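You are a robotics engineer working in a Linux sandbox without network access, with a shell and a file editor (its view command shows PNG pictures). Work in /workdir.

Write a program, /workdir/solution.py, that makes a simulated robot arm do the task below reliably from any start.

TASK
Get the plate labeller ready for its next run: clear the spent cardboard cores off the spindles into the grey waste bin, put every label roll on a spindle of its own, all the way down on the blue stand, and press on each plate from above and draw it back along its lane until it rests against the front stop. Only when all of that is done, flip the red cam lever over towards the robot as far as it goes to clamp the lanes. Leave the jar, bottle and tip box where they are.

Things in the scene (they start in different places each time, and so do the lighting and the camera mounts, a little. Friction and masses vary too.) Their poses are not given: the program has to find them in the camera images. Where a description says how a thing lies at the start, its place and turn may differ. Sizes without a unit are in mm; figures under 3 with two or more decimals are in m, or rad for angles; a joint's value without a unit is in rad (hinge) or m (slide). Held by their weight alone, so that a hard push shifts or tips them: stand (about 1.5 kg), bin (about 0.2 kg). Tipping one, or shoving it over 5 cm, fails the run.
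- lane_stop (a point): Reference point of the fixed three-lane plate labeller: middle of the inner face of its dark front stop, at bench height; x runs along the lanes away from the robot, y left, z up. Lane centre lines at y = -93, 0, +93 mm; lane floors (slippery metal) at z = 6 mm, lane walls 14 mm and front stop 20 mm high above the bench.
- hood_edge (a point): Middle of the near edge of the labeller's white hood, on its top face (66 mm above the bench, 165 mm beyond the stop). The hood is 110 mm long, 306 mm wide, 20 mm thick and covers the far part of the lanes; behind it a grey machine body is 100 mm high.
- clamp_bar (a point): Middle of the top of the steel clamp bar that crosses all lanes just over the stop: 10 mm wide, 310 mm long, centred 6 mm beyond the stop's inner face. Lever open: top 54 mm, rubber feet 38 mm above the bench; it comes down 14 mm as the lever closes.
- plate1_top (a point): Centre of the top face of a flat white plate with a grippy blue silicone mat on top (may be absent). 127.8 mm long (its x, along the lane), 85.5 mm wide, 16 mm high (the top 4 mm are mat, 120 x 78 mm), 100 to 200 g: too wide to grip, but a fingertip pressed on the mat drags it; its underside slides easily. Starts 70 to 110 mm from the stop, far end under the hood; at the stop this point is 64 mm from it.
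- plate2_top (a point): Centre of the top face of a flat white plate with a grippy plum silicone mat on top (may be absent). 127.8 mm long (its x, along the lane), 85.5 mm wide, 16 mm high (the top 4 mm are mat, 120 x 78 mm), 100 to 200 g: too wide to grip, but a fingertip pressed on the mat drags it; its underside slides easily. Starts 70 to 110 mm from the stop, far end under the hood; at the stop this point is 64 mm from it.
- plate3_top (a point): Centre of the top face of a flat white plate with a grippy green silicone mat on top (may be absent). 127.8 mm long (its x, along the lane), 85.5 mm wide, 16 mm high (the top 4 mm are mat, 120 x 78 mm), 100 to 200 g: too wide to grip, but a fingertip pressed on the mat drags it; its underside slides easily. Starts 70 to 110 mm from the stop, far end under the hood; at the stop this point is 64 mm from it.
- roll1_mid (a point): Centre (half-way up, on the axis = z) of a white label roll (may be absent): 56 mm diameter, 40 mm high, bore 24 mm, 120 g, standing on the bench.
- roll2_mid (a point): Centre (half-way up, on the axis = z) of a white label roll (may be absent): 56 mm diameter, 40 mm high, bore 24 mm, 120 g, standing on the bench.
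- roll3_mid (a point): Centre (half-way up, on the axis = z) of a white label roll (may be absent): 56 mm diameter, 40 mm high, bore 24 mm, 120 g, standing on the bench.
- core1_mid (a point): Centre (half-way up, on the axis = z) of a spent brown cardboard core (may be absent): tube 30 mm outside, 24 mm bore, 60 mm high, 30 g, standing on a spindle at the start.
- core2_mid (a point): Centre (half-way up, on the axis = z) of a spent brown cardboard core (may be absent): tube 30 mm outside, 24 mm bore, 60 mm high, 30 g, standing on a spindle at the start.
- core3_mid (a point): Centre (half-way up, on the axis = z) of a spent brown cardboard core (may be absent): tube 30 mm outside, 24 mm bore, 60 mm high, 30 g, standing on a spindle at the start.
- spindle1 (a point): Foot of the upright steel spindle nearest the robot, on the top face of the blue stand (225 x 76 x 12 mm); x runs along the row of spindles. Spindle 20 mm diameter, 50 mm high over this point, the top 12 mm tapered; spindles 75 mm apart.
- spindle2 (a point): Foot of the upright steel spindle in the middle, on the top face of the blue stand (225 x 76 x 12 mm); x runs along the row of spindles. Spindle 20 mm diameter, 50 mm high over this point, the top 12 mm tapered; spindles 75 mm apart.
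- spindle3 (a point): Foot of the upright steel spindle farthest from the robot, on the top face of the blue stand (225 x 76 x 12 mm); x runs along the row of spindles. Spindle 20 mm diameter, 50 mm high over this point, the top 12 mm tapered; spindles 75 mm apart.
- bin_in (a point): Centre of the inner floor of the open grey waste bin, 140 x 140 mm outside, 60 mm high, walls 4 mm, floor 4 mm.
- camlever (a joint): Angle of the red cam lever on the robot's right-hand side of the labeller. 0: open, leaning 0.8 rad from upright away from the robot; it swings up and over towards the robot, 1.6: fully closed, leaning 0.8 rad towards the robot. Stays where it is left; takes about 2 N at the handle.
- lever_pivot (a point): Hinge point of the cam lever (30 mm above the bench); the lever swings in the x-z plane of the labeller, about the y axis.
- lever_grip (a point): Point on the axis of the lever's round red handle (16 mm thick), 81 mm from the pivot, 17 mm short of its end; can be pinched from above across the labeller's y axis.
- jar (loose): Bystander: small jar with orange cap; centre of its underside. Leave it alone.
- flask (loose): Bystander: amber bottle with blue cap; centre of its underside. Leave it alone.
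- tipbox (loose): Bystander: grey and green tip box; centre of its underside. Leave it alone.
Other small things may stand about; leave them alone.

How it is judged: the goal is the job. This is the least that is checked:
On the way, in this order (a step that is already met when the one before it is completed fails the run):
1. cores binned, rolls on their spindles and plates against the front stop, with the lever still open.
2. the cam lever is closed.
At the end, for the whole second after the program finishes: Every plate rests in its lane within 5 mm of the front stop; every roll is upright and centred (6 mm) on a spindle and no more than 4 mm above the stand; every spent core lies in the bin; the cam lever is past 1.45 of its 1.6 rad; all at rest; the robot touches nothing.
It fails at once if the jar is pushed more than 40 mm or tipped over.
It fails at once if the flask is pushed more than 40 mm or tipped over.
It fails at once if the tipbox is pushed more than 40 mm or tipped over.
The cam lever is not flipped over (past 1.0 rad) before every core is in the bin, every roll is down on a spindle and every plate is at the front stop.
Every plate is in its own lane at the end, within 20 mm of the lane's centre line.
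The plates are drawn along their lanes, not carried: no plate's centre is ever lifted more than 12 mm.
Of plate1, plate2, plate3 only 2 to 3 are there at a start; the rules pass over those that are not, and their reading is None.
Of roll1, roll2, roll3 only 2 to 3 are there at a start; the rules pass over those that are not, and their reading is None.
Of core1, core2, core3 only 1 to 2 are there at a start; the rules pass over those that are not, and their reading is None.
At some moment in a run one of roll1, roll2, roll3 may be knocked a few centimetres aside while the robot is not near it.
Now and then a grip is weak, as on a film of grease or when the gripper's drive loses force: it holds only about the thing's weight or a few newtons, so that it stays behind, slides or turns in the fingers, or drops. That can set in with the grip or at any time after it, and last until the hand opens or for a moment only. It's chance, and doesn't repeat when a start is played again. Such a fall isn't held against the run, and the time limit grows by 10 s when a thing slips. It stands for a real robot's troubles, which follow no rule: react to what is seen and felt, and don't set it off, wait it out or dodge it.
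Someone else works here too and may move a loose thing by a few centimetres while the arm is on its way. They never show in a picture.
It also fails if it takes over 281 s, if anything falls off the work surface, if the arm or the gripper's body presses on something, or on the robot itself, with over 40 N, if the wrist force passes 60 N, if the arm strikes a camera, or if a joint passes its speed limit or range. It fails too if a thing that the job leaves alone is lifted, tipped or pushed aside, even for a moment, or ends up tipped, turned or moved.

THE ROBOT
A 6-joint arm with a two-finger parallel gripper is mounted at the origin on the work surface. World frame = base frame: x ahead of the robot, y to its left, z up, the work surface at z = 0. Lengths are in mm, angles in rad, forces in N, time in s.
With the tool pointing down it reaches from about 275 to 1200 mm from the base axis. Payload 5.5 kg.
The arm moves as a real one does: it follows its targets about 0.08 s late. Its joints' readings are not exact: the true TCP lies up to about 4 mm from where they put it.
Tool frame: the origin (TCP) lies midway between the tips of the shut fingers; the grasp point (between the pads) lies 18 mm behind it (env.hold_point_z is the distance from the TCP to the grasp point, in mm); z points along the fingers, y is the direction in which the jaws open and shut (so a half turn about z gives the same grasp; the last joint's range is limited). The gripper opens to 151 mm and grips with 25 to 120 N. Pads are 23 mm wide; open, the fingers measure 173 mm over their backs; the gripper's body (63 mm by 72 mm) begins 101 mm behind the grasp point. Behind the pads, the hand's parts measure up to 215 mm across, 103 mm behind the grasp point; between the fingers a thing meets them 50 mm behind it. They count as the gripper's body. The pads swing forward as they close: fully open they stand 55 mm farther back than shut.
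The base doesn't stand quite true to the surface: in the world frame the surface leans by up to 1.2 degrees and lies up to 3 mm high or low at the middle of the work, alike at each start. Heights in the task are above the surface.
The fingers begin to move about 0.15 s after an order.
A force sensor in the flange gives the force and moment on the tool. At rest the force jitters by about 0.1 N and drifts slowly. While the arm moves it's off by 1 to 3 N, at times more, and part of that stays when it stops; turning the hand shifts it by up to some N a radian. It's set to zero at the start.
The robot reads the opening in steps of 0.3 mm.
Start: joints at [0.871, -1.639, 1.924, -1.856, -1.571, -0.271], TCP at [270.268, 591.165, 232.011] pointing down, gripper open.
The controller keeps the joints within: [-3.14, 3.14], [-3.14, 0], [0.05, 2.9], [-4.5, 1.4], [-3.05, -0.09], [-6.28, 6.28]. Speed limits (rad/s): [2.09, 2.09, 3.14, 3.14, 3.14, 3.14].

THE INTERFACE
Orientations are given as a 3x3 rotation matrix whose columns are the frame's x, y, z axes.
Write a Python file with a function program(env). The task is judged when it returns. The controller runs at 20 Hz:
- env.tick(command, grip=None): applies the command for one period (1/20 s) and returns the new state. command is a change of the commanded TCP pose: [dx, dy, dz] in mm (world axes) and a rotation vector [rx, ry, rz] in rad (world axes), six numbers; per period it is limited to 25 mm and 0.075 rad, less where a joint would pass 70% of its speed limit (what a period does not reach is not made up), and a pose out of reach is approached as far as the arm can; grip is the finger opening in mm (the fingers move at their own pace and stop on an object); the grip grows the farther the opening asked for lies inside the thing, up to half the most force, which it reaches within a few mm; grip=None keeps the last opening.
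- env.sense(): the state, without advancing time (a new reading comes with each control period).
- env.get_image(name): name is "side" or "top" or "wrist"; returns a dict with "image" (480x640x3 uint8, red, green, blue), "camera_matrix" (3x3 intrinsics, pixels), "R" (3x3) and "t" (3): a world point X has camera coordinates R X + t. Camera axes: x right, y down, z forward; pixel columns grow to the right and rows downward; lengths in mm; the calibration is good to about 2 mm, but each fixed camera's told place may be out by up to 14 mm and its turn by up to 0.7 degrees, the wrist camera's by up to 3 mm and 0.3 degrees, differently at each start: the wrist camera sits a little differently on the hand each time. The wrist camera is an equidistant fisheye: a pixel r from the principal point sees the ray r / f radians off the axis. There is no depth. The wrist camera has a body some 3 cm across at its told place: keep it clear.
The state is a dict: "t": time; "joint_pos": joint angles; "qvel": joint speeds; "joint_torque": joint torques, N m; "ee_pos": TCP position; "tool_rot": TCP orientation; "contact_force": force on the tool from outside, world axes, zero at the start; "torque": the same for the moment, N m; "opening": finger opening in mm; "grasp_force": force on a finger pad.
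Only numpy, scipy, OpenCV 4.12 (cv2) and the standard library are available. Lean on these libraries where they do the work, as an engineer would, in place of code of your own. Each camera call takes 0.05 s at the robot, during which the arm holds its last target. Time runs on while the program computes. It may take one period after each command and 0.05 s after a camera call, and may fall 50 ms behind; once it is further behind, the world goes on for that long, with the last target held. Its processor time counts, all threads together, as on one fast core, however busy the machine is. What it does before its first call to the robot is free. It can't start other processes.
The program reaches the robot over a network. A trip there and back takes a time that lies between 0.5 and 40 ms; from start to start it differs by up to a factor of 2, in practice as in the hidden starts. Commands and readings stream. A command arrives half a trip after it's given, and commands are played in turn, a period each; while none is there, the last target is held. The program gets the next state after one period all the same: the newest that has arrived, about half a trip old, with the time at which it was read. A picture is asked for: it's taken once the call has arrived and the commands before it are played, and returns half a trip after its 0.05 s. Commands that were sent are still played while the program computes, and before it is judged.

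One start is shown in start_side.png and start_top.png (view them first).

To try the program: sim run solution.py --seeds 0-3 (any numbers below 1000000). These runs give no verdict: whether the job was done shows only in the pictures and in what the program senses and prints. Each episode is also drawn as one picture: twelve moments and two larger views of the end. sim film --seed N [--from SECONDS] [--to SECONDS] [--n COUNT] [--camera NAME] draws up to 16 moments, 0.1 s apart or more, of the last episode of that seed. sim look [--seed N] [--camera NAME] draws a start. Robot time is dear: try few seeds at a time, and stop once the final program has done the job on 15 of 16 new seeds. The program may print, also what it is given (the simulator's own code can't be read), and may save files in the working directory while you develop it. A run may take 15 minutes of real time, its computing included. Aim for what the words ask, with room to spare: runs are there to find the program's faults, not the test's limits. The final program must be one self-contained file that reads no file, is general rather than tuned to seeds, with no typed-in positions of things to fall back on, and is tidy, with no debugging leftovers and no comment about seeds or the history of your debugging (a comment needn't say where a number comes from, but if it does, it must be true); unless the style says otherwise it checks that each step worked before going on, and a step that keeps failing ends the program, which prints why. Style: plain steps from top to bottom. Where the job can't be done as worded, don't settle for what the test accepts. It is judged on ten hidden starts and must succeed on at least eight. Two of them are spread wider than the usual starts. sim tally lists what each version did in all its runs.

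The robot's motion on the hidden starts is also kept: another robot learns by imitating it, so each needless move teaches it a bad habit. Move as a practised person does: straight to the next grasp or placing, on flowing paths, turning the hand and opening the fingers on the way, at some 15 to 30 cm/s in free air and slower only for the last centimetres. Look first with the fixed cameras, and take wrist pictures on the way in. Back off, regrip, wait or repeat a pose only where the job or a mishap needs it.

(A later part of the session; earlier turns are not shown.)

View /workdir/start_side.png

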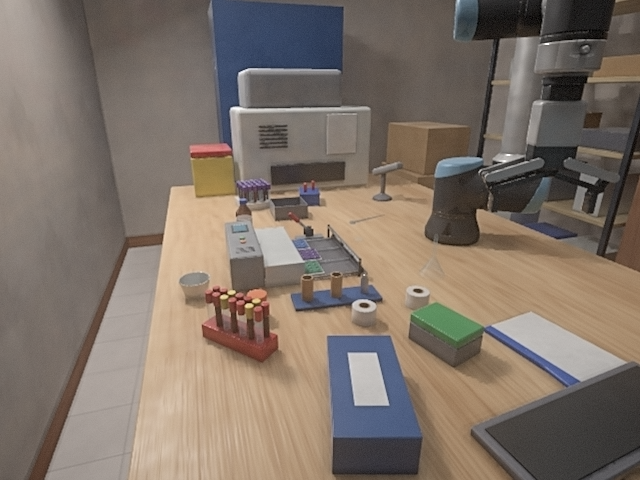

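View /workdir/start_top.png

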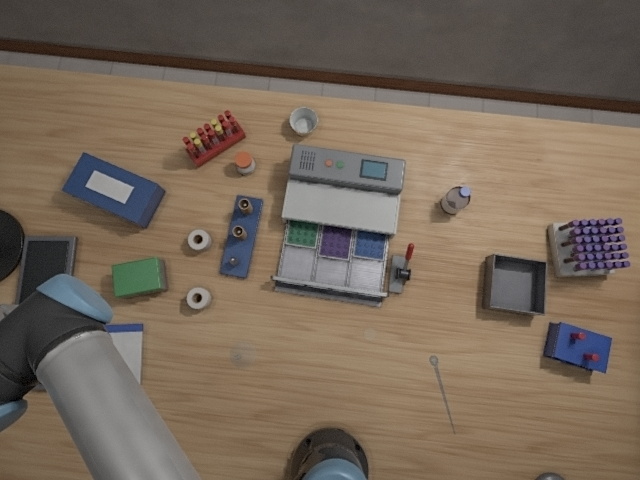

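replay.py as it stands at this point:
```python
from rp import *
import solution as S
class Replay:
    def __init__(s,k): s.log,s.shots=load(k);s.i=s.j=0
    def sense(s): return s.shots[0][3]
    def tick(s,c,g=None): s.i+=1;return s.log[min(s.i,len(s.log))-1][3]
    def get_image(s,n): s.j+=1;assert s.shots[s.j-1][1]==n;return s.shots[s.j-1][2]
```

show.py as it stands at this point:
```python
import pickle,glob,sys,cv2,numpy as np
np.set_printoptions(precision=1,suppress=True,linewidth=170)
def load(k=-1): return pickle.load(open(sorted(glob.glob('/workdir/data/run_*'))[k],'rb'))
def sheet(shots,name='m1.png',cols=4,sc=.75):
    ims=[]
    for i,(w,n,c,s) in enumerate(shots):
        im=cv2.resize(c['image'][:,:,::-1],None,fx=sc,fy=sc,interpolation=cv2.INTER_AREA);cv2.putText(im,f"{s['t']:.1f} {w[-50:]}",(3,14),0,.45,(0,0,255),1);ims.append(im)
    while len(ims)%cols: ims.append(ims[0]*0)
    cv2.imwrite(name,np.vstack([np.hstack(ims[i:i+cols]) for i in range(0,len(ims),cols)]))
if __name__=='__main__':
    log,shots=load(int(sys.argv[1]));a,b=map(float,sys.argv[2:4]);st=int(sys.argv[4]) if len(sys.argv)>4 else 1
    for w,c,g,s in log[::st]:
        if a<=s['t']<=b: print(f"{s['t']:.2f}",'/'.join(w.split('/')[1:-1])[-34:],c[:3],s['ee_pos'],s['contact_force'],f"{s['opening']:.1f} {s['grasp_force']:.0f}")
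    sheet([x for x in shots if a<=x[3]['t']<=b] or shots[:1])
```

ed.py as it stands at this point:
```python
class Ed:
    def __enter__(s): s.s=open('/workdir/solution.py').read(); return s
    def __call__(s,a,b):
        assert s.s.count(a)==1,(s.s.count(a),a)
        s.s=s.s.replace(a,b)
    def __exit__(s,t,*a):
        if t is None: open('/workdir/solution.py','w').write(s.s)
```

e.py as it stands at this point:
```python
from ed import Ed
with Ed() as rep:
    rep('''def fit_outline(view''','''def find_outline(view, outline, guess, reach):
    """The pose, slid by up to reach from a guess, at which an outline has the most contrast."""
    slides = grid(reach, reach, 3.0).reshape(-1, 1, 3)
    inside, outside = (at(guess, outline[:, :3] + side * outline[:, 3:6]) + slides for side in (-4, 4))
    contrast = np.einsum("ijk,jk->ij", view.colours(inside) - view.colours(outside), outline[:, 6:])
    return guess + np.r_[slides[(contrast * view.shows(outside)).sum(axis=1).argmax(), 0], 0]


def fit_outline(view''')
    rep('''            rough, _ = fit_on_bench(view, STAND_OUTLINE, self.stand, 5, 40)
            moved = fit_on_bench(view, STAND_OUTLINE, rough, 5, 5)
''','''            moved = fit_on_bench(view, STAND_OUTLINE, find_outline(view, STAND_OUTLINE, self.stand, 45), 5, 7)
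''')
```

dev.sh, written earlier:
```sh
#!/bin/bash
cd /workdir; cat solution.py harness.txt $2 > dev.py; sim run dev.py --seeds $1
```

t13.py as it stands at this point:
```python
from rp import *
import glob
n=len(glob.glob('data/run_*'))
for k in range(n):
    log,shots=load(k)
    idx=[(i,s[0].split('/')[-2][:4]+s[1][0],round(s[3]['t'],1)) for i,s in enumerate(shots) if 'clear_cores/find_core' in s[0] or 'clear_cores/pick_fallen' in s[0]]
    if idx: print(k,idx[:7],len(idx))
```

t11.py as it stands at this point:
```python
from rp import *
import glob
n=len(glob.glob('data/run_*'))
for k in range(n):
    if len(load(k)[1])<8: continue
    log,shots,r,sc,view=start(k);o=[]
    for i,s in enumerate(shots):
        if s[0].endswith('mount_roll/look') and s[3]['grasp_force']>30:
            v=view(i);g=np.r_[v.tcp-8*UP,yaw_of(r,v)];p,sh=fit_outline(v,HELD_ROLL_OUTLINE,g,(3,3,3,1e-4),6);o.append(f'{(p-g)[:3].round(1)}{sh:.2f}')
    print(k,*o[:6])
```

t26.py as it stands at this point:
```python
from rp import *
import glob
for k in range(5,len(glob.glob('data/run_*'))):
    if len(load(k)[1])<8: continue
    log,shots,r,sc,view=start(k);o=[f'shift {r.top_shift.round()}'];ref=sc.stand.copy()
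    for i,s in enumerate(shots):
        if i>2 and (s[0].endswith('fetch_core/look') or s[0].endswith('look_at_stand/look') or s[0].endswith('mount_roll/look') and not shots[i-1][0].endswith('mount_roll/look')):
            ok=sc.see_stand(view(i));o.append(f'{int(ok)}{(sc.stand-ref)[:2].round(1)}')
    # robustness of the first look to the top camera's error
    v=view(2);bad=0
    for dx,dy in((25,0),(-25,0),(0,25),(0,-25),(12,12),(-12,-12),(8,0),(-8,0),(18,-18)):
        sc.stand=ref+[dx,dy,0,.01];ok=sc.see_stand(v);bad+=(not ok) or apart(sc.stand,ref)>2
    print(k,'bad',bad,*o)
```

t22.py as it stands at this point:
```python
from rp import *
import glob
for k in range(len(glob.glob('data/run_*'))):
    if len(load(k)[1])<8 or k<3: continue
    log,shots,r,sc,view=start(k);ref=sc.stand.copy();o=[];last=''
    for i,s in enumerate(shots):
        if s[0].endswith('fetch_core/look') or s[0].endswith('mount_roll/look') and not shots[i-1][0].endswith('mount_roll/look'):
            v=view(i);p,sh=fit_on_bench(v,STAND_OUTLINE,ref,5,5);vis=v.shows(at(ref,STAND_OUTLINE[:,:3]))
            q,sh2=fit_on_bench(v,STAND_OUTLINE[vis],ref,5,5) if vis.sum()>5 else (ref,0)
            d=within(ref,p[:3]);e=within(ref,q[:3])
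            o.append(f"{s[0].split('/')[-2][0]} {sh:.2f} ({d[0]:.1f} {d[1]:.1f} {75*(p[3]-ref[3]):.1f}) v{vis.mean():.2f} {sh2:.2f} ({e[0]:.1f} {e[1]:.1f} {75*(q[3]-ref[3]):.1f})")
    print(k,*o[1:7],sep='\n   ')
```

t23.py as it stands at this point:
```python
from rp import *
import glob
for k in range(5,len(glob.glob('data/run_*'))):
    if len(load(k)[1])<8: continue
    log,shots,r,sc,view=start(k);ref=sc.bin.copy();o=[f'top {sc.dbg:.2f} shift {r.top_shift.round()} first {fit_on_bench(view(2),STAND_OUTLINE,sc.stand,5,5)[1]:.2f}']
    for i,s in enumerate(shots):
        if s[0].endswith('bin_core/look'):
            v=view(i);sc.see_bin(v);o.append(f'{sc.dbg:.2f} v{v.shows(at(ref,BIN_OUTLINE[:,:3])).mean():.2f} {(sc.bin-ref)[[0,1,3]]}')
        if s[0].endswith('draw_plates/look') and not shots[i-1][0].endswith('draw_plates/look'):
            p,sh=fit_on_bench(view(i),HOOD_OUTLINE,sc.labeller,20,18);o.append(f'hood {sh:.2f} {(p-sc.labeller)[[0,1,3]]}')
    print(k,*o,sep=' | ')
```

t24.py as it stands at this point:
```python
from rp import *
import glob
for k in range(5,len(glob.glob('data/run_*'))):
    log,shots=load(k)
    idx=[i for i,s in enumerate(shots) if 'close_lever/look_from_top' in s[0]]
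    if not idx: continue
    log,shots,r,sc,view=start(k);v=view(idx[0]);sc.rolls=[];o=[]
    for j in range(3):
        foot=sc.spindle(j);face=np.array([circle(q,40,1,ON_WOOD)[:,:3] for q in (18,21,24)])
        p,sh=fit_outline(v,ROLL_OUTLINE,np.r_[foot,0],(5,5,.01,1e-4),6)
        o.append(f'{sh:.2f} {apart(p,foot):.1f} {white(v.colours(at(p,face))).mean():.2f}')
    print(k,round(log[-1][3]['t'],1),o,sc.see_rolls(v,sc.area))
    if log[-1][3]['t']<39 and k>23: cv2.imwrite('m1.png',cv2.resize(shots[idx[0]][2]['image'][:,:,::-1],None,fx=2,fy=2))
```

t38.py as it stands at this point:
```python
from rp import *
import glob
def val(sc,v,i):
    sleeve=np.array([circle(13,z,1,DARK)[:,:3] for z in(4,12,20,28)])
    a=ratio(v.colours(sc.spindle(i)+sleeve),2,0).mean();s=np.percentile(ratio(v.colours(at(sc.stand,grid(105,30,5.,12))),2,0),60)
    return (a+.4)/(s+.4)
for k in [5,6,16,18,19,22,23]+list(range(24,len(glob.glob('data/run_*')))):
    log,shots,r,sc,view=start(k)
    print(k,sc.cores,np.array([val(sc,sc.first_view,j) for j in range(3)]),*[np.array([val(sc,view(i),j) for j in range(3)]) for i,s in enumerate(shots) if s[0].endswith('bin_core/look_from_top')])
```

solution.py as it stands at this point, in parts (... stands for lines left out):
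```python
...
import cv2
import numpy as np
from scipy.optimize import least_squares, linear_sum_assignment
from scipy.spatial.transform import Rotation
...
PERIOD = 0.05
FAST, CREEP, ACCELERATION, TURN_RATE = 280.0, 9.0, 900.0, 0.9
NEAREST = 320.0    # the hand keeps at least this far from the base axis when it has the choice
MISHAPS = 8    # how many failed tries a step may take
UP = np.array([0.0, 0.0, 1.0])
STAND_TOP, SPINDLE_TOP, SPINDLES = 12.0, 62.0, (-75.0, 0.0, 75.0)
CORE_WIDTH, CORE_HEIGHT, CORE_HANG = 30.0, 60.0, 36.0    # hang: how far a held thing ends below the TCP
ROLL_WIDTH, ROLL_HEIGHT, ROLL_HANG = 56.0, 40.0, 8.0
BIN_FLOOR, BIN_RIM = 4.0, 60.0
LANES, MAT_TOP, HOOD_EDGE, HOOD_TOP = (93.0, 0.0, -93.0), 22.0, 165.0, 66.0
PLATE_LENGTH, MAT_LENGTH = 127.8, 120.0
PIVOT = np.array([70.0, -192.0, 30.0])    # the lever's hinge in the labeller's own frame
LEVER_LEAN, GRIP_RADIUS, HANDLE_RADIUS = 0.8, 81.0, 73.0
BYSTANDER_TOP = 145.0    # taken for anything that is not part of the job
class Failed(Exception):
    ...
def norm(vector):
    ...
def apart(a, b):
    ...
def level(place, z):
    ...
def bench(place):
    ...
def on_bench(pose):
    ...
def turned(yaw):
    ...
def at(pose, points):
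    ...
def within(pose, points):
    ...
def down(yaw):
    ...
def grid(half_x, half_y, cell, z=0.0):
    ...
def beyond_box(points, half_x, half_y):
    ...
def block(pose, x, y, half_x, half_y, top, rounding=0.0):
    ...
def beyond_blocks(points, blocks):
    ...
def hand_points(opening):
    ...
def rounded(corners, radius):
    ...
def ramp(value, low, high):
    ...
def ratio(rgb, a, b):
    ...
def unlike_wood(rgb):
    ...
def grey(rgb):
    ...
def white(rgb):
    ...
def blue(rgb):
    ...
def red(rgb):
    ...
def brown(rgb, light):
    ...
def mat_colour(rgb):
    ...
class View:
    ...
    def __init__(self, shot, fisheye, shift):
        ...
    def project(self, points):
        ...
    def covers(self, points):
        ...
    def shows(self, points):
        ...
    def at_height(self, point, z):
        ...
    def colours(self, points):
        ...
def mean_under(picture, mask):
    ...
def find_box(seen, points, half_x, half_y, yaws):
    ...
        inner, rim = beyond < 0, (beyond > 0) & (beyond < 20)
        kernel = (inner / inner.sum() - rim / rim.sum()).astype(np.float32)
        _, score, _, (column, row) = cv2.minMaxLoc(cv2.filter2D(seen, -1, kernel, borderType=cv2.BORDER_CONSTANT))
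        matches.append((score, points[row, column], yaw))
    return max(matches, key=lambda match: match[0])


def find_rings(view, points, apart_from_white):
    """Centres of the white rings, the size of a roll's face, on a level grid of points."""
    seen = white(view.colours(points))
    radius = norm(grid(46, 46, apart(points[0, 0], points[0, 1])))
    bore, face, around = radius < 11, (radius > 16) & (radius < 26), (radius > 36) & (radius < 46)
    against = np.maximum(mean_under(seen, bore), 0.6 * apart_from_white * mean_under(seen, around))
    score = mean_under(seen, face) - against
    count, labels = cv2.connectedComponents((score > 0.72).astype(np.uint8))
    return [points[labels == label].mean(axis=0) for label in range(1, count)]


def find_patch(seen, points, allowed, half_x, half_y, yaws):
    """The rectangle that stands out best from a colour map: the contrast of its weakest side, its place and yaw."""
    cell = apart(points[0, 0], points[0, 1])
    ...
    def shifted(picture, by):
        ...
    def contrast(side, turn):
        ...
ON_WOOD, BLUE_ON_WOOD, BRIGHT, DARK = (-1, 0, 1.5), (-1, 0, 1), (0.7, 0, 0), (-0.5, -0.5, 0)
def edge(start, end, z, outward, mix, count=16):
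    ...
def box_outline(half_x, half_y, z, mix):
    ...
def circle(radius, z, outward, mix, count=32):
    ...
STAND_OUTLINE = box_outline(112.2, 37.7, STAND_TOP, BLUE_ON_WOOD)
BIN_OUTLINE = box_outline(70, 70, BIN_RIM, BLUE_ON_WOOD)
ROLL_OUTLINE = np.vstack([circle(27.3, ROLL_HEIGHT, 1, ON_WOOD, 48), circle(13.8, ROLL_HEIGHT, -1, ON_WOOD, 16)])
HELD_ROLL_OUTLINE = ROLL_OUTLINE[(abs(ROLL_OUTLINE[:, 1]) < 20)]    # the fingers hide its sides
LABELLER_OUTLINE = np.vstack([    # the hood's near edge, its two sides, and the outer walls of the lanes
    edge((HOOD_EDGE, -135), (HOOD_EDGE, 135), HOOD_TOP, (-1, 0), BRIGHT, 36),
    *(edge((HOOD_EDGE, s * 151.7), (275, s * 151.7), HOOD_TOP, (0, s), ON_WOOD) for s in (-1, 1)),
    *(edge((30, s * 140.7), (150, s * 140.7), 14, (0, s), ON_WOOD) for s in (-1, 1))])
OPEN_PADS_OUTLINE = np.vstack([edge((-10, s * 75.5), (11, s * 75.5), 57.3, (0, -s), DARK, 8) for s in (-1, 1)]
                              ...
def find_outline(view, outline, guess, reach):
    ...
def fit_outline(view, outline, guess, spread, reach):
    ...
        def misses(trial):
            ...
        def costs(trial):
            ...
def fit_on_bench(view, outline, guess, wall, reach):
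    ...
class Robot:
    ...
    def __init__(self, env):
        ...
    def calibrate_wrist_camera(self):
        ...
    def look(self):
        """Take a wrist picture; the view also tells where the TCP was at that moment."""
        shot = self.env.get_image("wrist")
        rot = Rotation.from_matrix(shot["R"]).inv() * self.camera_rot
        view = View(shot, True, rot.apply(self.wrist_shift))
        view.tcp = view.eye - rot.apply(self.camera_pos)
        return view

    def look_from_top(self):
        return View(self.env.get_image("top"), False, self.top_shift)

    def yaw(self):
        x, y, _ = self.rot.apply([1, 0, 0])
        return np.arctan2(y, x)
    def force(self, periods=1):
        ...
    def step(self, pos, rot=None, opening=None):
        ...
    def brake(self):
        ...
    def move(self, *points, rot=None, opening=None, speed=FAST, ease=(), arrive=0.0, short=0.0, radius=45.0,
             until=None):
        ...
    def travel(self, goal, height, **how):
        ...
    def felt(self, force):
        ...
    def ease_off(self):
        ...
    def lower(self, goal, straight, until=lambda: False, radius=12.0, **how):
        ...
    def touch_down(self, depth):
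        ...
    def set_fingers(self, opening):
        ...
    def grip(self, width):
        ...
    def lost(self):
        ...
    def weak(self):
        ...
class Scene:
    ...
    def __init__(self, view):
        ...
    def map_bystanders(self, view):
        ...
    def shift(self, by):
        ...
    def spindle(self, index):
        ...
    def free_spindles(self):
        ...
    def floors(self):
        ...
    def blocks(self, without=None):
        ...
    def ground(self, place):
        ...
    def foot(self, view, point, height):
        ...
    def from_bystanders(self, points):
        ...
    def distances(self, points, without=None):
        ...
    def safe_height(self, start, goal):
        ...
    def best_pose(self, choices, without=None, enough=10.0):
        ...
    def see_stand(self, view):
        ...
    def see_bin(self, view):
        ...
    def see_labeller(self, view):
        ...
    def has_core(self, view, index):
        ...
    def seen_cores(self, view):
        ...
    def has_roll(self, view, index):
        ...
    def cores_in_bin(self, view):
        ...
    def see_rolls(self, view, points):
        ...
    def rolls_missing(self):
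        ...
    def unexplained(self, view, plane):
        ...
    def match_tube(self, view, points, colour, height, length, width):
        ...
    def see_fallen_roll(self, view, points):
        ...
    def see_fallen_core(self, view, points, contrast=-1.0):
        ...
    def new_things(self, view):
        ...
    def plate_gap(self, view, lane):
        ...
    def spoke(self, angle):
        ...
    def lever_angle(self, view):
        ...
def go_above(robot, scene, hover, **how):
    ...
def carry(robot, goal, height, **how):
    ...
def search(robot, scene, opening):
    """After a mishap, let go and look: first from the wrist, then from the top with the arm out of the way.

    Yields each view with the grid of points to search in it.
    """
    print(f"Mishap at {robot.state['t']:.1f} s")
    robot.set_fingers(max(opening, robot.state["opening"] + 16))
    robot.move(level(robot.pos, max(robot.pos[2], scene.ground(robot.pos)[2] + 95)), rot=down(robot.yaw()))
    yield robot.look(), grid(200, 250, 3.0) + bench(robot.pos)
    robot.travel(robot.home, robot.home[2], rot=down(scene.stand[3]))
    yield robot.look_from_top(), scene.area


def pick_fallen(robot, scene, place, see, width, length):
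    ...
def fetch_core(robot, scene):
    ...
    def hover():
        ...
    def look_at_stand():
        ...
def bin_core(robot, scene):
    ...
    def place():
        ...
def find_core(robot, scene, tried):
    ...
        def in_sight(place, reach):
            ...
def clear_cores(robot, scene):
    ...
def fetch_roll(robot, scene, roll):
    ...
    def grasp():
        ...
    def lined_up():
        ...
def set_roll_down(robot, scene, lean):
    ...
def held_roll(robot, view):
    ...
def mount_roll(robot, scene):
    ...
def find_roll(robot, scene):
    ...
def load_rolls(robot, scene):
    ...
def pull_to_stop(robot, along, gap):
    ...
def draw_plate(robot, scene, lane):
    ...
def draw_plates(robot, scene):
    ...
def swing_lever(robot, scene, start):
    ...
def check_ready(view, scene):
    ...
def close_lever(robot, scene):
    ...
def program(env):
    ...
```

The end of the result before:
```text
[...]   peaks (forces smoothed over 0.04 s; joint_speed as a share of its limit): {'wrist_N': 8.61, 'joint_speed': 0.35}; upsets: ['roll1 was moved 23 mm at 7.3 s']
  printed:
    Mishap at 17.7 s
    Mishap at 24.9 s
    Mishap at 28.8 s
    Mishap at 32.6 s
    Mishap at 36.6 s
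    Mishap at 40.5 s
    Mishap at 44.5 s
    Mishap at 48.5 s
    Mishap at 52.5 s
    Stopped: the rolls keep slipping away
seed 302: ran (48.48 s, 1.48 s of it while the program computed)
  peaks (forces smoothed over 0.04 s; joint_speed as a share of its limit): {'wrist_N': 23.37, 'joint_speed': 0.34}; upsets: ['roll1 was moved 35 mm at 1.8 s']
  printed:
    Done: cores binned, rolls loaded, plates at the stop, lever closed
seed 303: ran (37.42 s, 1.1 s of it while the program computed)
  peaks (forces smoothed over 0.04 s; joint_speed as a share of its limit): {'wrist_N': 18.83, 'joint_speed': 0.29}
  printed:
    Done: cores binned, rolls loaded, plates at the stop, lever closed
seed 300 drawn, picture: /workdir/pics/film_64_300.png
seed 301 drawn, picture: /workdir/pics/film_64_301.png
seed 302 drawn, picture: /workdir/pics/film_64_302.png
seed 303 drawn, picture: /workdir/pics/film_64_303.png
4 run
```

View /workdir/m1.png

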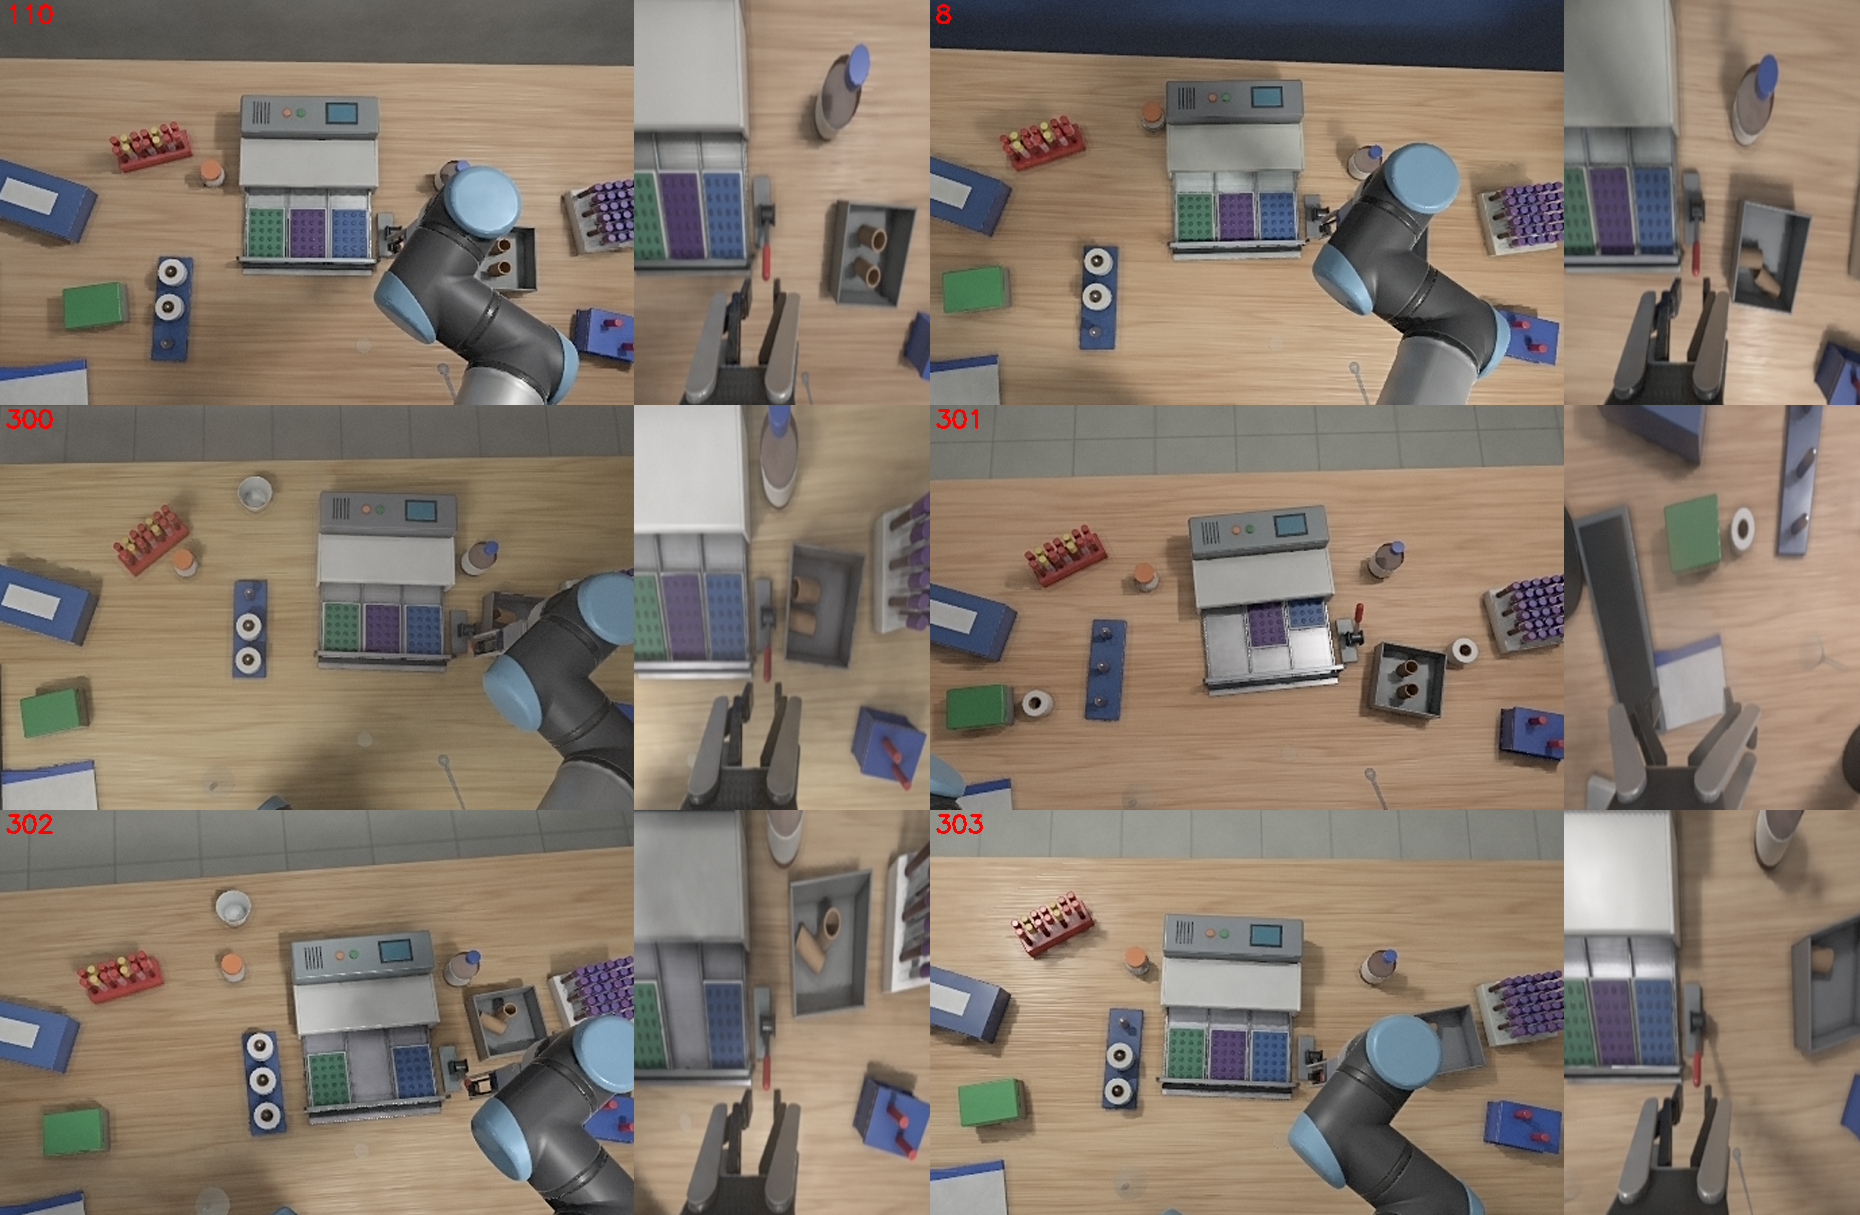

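```bash
cd /workdir && echo "MISHAPS = 1" > short.txt && ./dev.sh 301 short.txt | head -8; cat > t43.py <<'E'
from replay import *
S.MISHAPS=1
old=Scene.see_rolls;ims=[];fo=S.fit_outline;fr=S.find_rings
def f2(v,o,*a):
    r=fo(v,o,*a)
    if o is S.ROLL_OUTLINE: print('   fit',a[0],r)
    return r
S.fit_outline=f2
def sr(s,v,p):
    print('SEE',v.fisheye,s.rolls);r=old(s,v,p);print('  ->',r)
    if v.fisheye:
        P=grid(130,130,1.)[::-1,::-1]+p.mean(axis=(0,1))+40*UP;rgb=v.colours(P)
        ims.append(np.vstack([rgb[:,:,::-1],np.dstack([white(rgb)*255]*3)]).astype('u1'))
    return r
Scene.see_rolls=sr
S.program(Replay(-1));cv2.imwrite('m1.png',cv2.resize(np.hstack(ims),None,fx=1.6,fy=1.6))
E
python3 t43.py
```

View /workdir/m1.png

```text
seed 301: ran (27.7 s, 0.82 s of it while the program computed)
  peaks (forces smoothed over 0.04 s; joint_speed as a share of its limit): {'wrist_N': 8.61, 'joint_speed': 0.35}; upsets: ['roll1 was moved 23 mm at 6.4 s']
  printed:
    Mishap at 16.6 s
    Mishap at 23.9 s
    Stopped: the rolls keep slipping away
seed 301 drawn, picture: /workdir/pics/film_65_301.png
1 run
SEE False []
   fit [445.67 450.67   4.02   0.  ] (array([445.59, 451.42,   4.02,  -0.  ]), np.float64(0.875))
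   fit [ 526.85 -492.65   -5.59    0.  ] (array([ 527.57, -493.96,   -5.59,   -0.  ]), np.float64(1.0))
  -> [array([445.59, 451.42,   4.02]), array([ 527.57, -493.96,   -5.59])]
SEE False [array([449.4 , 471.15,   4.18]), array([ 531.39, -474.23,   -5.46])]
   fit [449.47 470.35   4.17   0.  ] (array([449.36, 471.13,   4.17,   0.  ]), np.float64(0.875))
  -> [array([449.36, 471.13,   4.17])]
SEE False [array([449.59, 471.05,   4.18]), array([ 531.62, -474.31,   -5.46])]
   fit [449.7  470.27   4.17   0.  ] (array([449.63, 471.08,   4.17,   0.  ]), np.float64(0.890625))
  -> [array([449.63, 471.08,   4.17])]
SEE True [array([449.63, 471.08,   4.17]), array([ 531.62, -474.31,   -5.46])]
  -> []
Mishap at 16.6 s
   fit [451.26 332.83  14.85   0.  ] (array([451.26, 332.83,  14.85,   0.  ]), np.float64(0.0))
   fit [526.13 328.39  14.21   0.  ] (array([526.13, 328.39,  14.21,   0.  ]), np.float64(0.0))
   fit [601.   323.94  13.57   0.  ] (array([601.  , 323.94,  13.57,   0.  ]), np.float64(0.0))
SEE True [array([449.63, 471.08,   4.17])]
  -> []
   fit [451.26 332.83  14.85   0.  ] (array([447.26, 330.67,  14.85,  -0.  ]), np.float64(0.296875))
   fit [526.13 328.39  14.21   0.  ] (array([523.57, 328.2 ,  14.21,  -0.  ]), np.float64(0.3125))
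   fit [601.   323.94  13.57   0.  ] (array([599.25, 322.8 ,  13.57,  -0.  ]), np.float64(0.390625))
SEE False [array([449.63, 471.08,   4.17])]
   fit [449.7  470.27   4.17   0.  ] (array([449.62, 471.09,   4.17,  -0.  ]), np.float64(0.875))
   fit [ 550.97 -460.9    -5.49    0.  ] (array([ 550.8 , -462.04,   -5.49,   -0.  ]), np.float64(1.0))
  -> [array([449.62, 471.09,   4.17]), array([ 550.8 , -462.04,   -5.49])]
SEE True [array([449.62, 471.09,   4.17]), array([ 550.8 , -462.04,   -5.49])]
  -> []
Mishap at 23.9 s
   fit [451.26 332.83  14.85   0.  ] (array([447.59, 335.45,  14.85,  -0.  ]), np.float64(0.171875))
   fit [526.13 328.39  14.21   0.  ] (array([520.41, 328.72,  14.21,  -0.  ]), np.float64(0.0625))
   fit [601.   323.94  13.57   0.  ] (array([601.  , 323.94,  13.57,   0.  ]), np.float64(0.0))
SEE True [array([ 550.8 , -462.04,   -5.49])]
  -> []
   fit [451.26 332.83  14.85   0.  ] (array([447.64, 331.48,  14.85,   0.  ]), np.float64(0.328125))
   fit [526.13 328.39  14.21   0.  ] (array([524.12, 328.05,  14.21,  -0.  ]), np.float64(0.328125))
   fit [601.   323.94  13.57   0.  ] (array([598.96, 322.9 ,  13.57,  -0.  ]), np.float64(0.390625))
SEE False [array([ 550.8 , -462.04,   -5.49])]
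   fit [449.7  470.27   4.17   0.  ] (array([449.66, 471.13,   4.17,  -0.  ]), np.float64(0.875))
   fit [ 550.97 -460.9    -5.49    0.  ] (array([ 550.79, -462.06,   -5.49,    0.  ]), np.float64(1.0))
  -> [array([449.66, 471.13,   4.17]), array([ 550.79, -462.06,   -5.49])]
Stopped: the rolls keep slipping away
```

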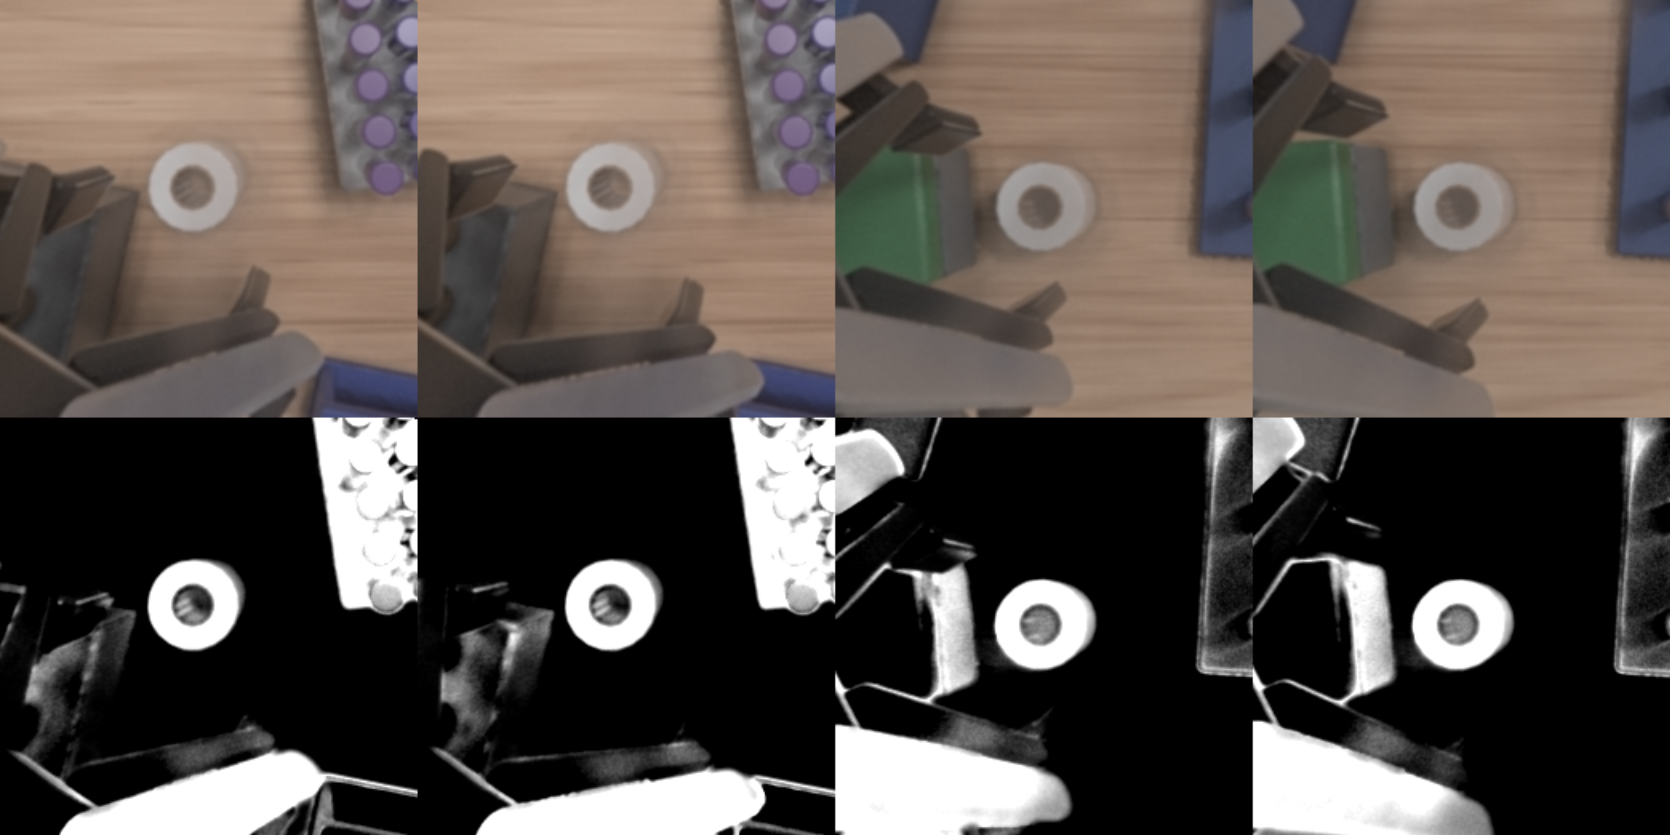

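```bash
cd /workdir && python3 -c "
from show import *
l,s=load(-1);w=[x for x in s if x[1]=='wrist'];sheet([w[i] for i in (0,2,3,6,8,9)],'m1.png',3,1)"; for n in $(seq 200 259) 301; do f=$(sim look --seed $n --camera wrist | grep -o '/workdir/[^ ]*png' | head -1); cp $f looks/wrist_$n.png; done; python3 - <<'E'
import cv2,numpy as np
N=[301,*range(40),*range(200,259)]
ims=[cv2.resize(cv2.imread(f'/workdir/looks/wrist_{n}.png')[:330],(180,93),interpolation=cv2.INTER_AREA) for n in N]
cv2.imwrite('/workdir/m2.png',np.vstack([np.hstack(ims[i:i+10]) for i in range(0,100,10)]))
E
```

View /workdir/m1.png

View /workdir/m2.png

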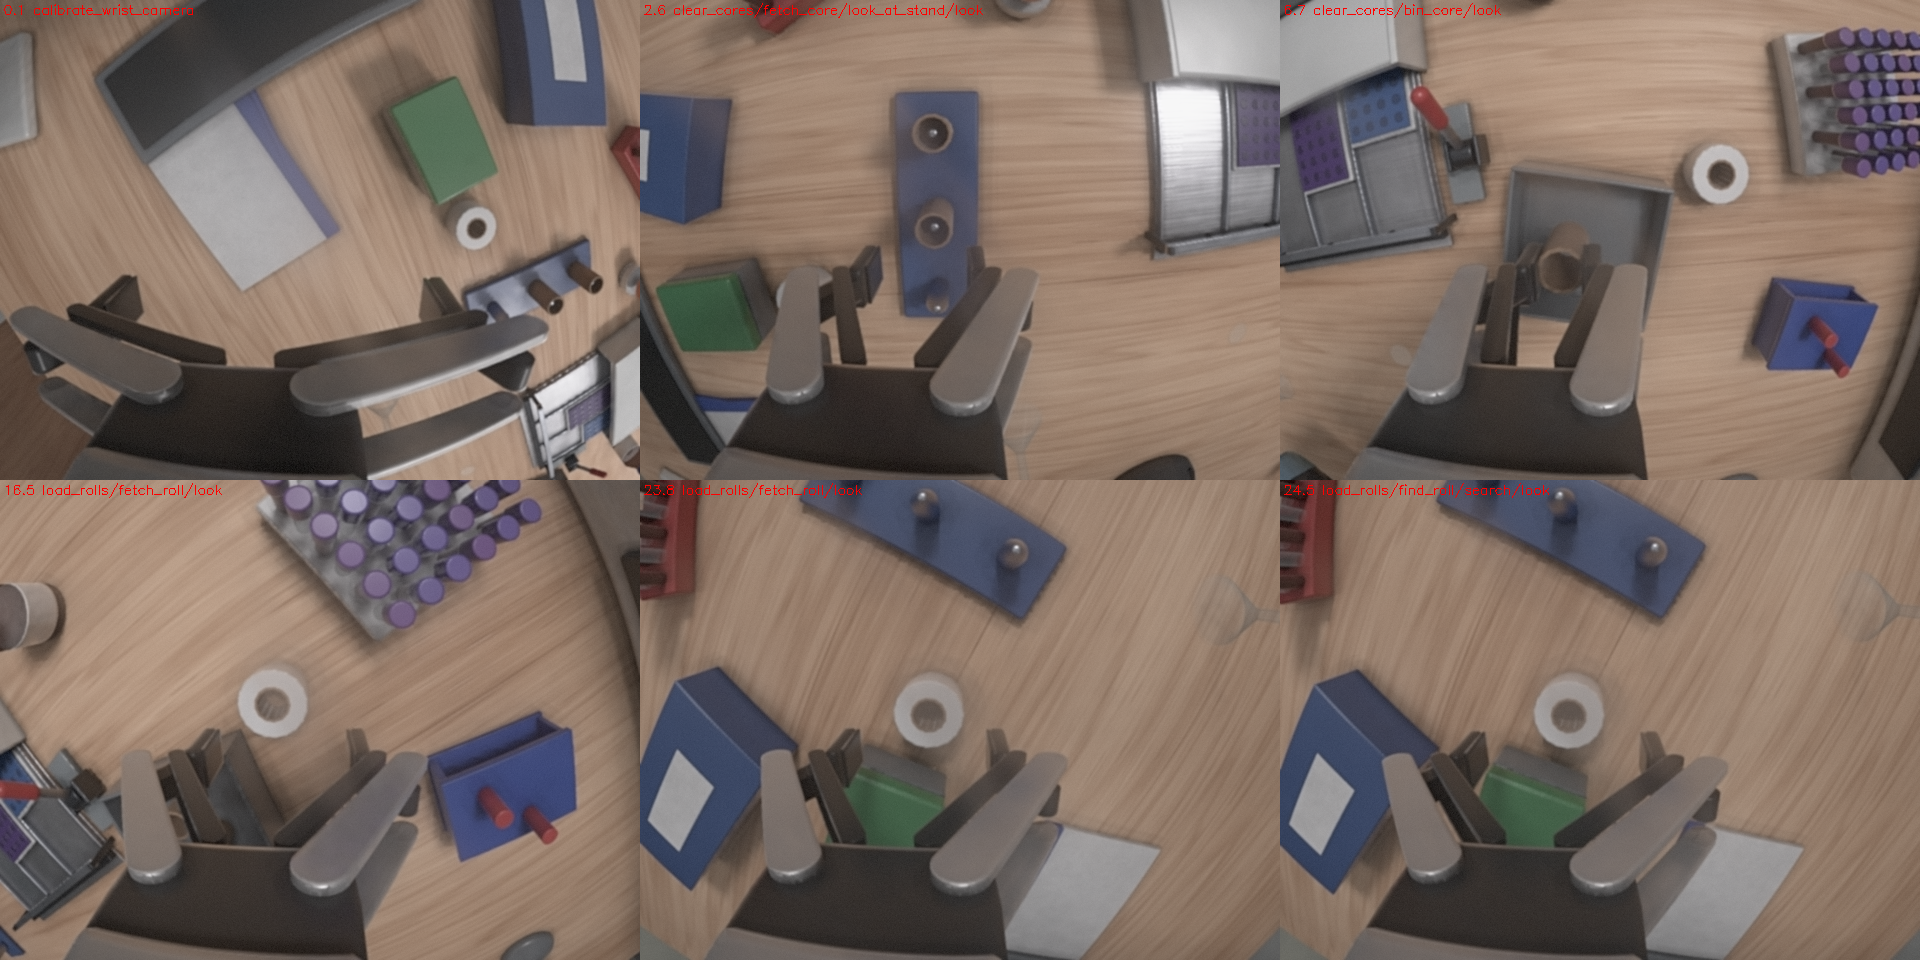

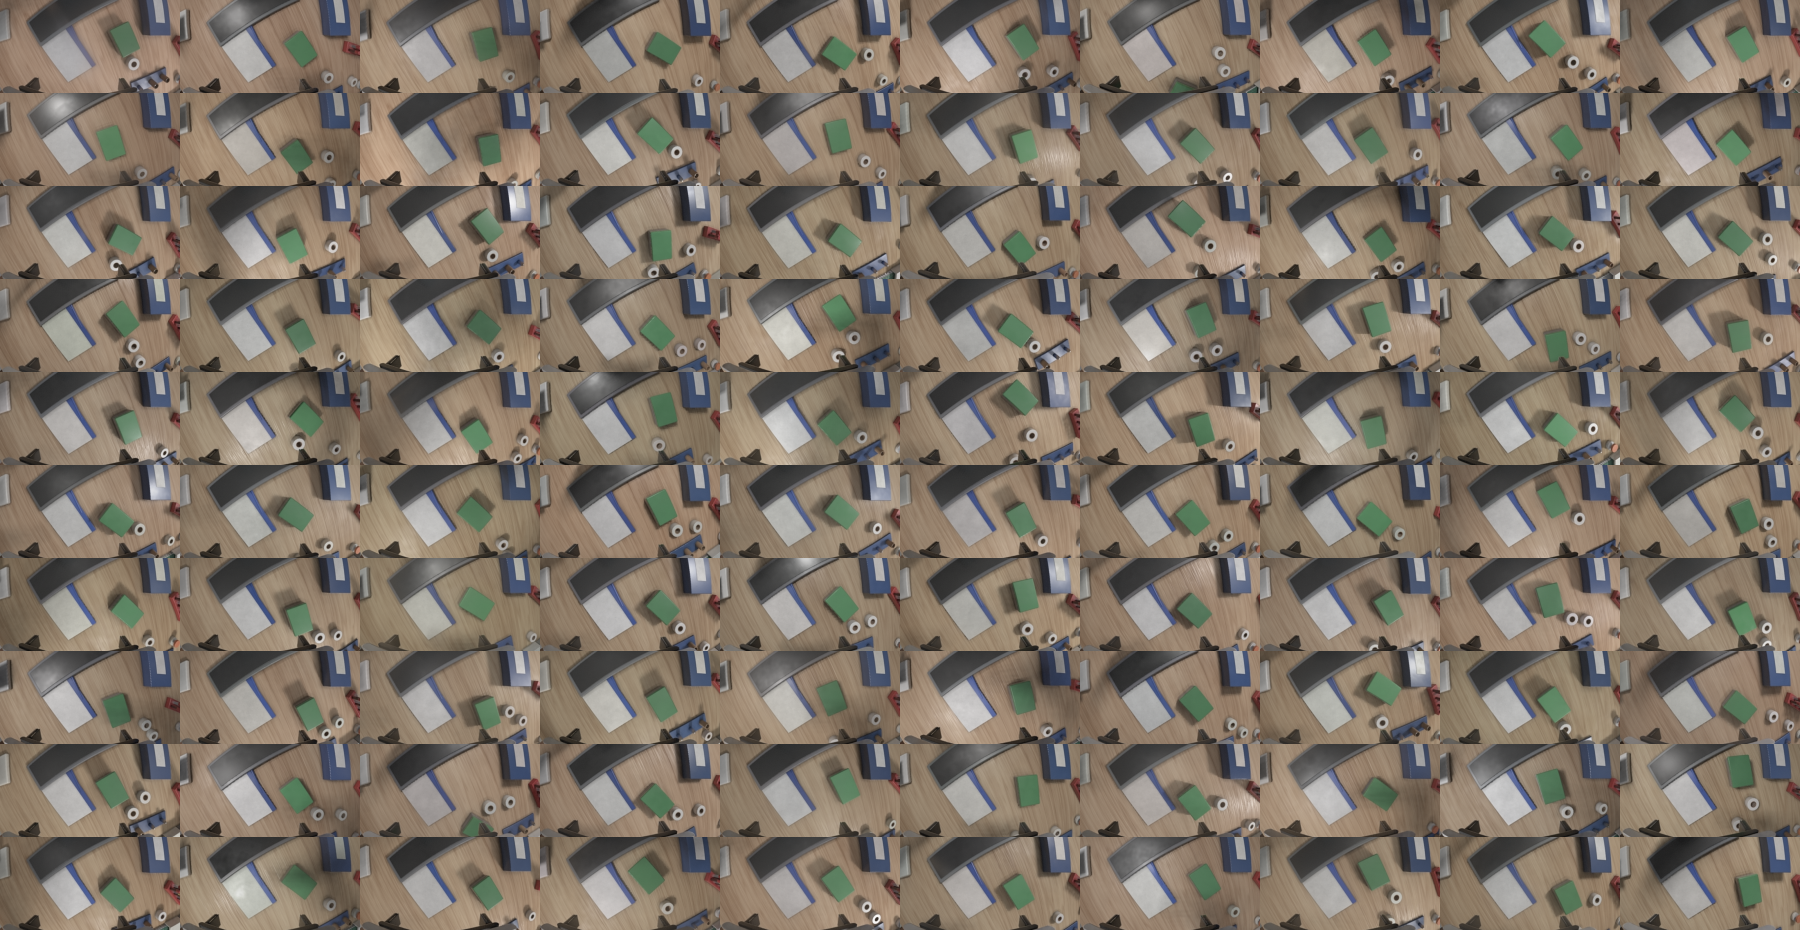

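```bash
cd /workdir && cat > e.py <<'E'
from ed import Ed
s=open('solution.py').read()
def between(a,b):
    i=s.index(a);return s[i:s.index(b,i)]
with Ed() as rep:
    rep(between('def find_rings','    count, labels = cv2.connectedComponents((score'),'''def find_rings(view, points, apart_from_white):
    """Centres of the white rings, the size of a roll's face, on a level grid of points."""
    rgb = view.colours(points)
    seen, light = white(rgb), np.log(rgb[..., 2] + 8)
    radius = norm(grid(46, 46, apart(points[0, 0], points[0, 1])))
    bore, face, around = radius < 11, (radius > 16) & (radius < 26), (radius > 36) & (radius < 46)
    hollow = ramp(mean_under(light, face) - mean_under(light, bore), 0.05, 0.22)    # holds under a smudge, too
    score = hollow * mean_under(seen, face) - 0.6 * apart_from_white * mean_under(seen, around)
''')
E
python3 e.py; cat > t44.py <<'E'
from replay import *
import glob,sys
def smudge(v,a,lift):
    v.image=((1-a)*v.image+a*cv2.GaussianBlur(v.image,(0,0),15))*(1-lift)+lift*200;return v
n=len(glob.glob('data/run_*'));fo=S.fit_outline;L=[]
def f2(v,o,*a):
    r=fo(v,o,*a)
    if o is S.ROLL_OUTLINE: L.append((r[1],r[0][:3].round()))
    return r
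S.fit_outline=f2
for a,lift in((0,0),(.55,.1)):
    print('== smudge',a);stat={}
    def note(k,x): stat.setdefault(k,[]).append(x)
    for k in [16,18,19,22,23]+list(range(24,n)):
        log,shots,r,sc,view=start(k);sc.see_stand(view(3));true_stand=sc.stand.copy();seenlab=False
        for i,s in enumerate(shots):
            w=s[0];v=view(i);clean=view(i)
            if a and not(k==n-1 and v.fisheye): smudge(v,a,lift)
            if w.endswith('fetch_roll/look') and k!=23:
                sc.rolls=[];sc.roll_count=0;L.clear();got=sc.see_rolls(v,grid(130,130,2.5)+bench(v.tcp));near=[g for g in got if apart(g,v.tcp)<50]
                note('roll found',len(near));note('roll share',max([x for x,p in L if apart(p,v.tcp)<50],default=0))
                if len(near)!=1: print('  miss',k,i,L)
            if w.endswith('mount_roll/look') and s[3]['grasp_force']>30:
                g=np.r_[v.tcp-8*UP,yaw_of(r,v)];note('held',fo(v,HELD_ROLL_OUTLINE,g,(3,3,3,1e-4),6)[1])
            if w.endswith(('look_at_stand/look','fetch_core/look')): note('stand',fit_on_bench(v,STAND_OUTLINE,true_stand,5,5)[1])
            if w.endswith('draw_plates/look'):
                if not seenlab: note('labeller',fit_on_bench(v,LABELLER_OUTLINE,sc.labeller,20,18)[1]);sc.see_labeller(clean);seenlab=True
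                for l in LANES:
                    g0,g1=sc.plate_gap(clean,l),sc.plate_gap(v,l);note('-gap diff',-(0 if g0 is g1 is None else 99 if None in(g0,g1) else abs(g0-g1)))
            if w=='close_lever/look':
                try: note('-lever diff',-abs(sc.lever_angle(v)-sc.lever_angle(clean)))
                except Failed: note('-lever diff',-9)
            if w=='close_lever/look_from_top':
                for j in range(3): note('has_roll same',sc.has_roll(v,j)==sc.has_roll(clean,j))
            if w.endswith('bin_core/look_from_top') or w=='look_from_top': note('has_core same',sc.seen_cores(v)==sc.seen_cores(clean))
            if not v.fisheye and i>1:
                sc.rolls=[];sc.roll_count=0;got=sc.see_rolls(v,sc.area)
                if w.startswith('close') and got: print('  phantom',k,i,got)
                if len(got)>3: print('  many',k,i,got)
    for key,x in stat.items(): print(key,len(x),np.sort(np.array(x,float))[:7])
shot=load(27)[1][1][2]
for a,lift in((0,0),(.4,.08)):
    cnt=[]
    for m in [*range(40),*range(200,260)]:
        v=View({**shot,'image':cv2.imread(f'looks/top_{m}.png')[:,:,::-1]},False,np.zeros(3))
        try: sc=Scene(smudge(v,a,lift));cnt.append(f'{len(sc.rolls)}{len(sc.cores)}{len(sc.gaps)}')
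        except Failed as e: cnt.append(str(e)[4:12])
    if not a: ref=cnt;print(' '.join(cnt))
    else: print([(i,x,y) for i,(x,y) in enumerate(zip(ref,cnt)) if x!=y])
E
python3 t44.py
```

```text
== smudge 0
has_core same 54 [1. 1. 1. 1. 1. 1. 1.]
stand 56 [0.79 0.89 0.94 0.95 0.96 0.98 0.98]
roll found 56 [1. 1. 1. 1. 1. 1. 1.]
roll share 56 [0.84 0.88 0.88 0.88 0.89 0.91 0.91]
held 88 [0.69 0.69 0.71 0.71 0.71 0.71 0.71]
labeller 18 [0.73 0.74 0.8  0.8  0.83 0.85 0.85]
-gap diff 192 [-0. -0. -0. -0. -0. -0. -0.]
-lever diff 36 [-0. -0. -0. -0. -0. -0. -0.]
has_roll same 51 [1. 1. 1. 1. 1. 1. 1.]
== smudge 0.55
has_core same 54 [0. 0. 0. 0. 0. 0. 0.]
stand 56 [0.32 0.48 0.83 0.83 0.85 0.86 0.87]
roll found 56 [1. 1. 1. 1. 1. 1. 1.]
roll share 56 [0.75 0.84 0.86 0.86 0.88 0.88 0.88]
held 88 [0.5  0.5  0.52 0.52 0.52 0.55 0.6 ]
labeller 18 [0.72 0.74 0.74 0.79 0.79 0.83 0.86]
-gap diff 192 [-3.5 -3.5 -1.5 -1.  -1.  -1.  -1. ]
-lever diff 36 [-9. -9. -9. -9. -9. -9. -9.]
has_roll same 51 [0. 0. 1. 1. 1. 1. 1.]
212 322 313 323 223 313 222 323 223 223 323 222 323 313 223 323 312 213 212 222 212 323 323 213 222 322 323 222 223 223 313 212 313 213 213 322 223 213 222 323 212 223 322 223 312 213 222 212 313 223 312 223 322 212 213 223 323 213 312 223 323 213 323 312 223 212 223 323 313 323 322 212 313 323 223 322 223 222 322 212 323 312 313 222 213 323 213 312 323 223 223 223 212 323 222 213 313 212 212 323
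[(1, '322', '222'), (3, '323', '313'), (6, '222', 'stand is'), (10, '323', 'stand is'), (11, '222', 'top pict'), (13, '313', 'stand is'), (14, '223', '213'), (15, '323', 'stand is'), (17, '213', 'stand is'), (19, '222', 'stand is'), (21, '323', 'stand is'), (22, '323', 'stand is'), (25, '322', 'stand is'), (26, '323', 'stand is'), (27, '222', '122'), (34, '213', 'stand is'), (35, '322', 'stand is'), (36, '223', 'stand is'), (42, '322', '122'), (45, '213', '113'), (46, '222', '212'), (49, '223', 'stand is'), (52, '322', 'stand is'), (54, '213', 'stand is'), (55, '223', 'stand is'), (56, '323', 'stand is'), (59, '223', 'stand is'), (60, '323', 'stand is'), (61, '213', 'stand is'), (62, '323', 'stand is'), (64, '223', 'stand is'), (65, '212', 'top pict'), (66, '223', 'stand is'), (67, '323', 'stand is'), (69, '323', '313'), (75, '322', '312'), (76, '223', 'stand is'), (78, '322', '312'), (80, '323', '313'), (85, '323', 'stand is'), (88, '323', '313'), (89, '223', 'stand is'), (90, '223', '213'), (93, '323', 'stand is'), (94, '222', 'stand is'), (95, '213', 'stand is')]
```

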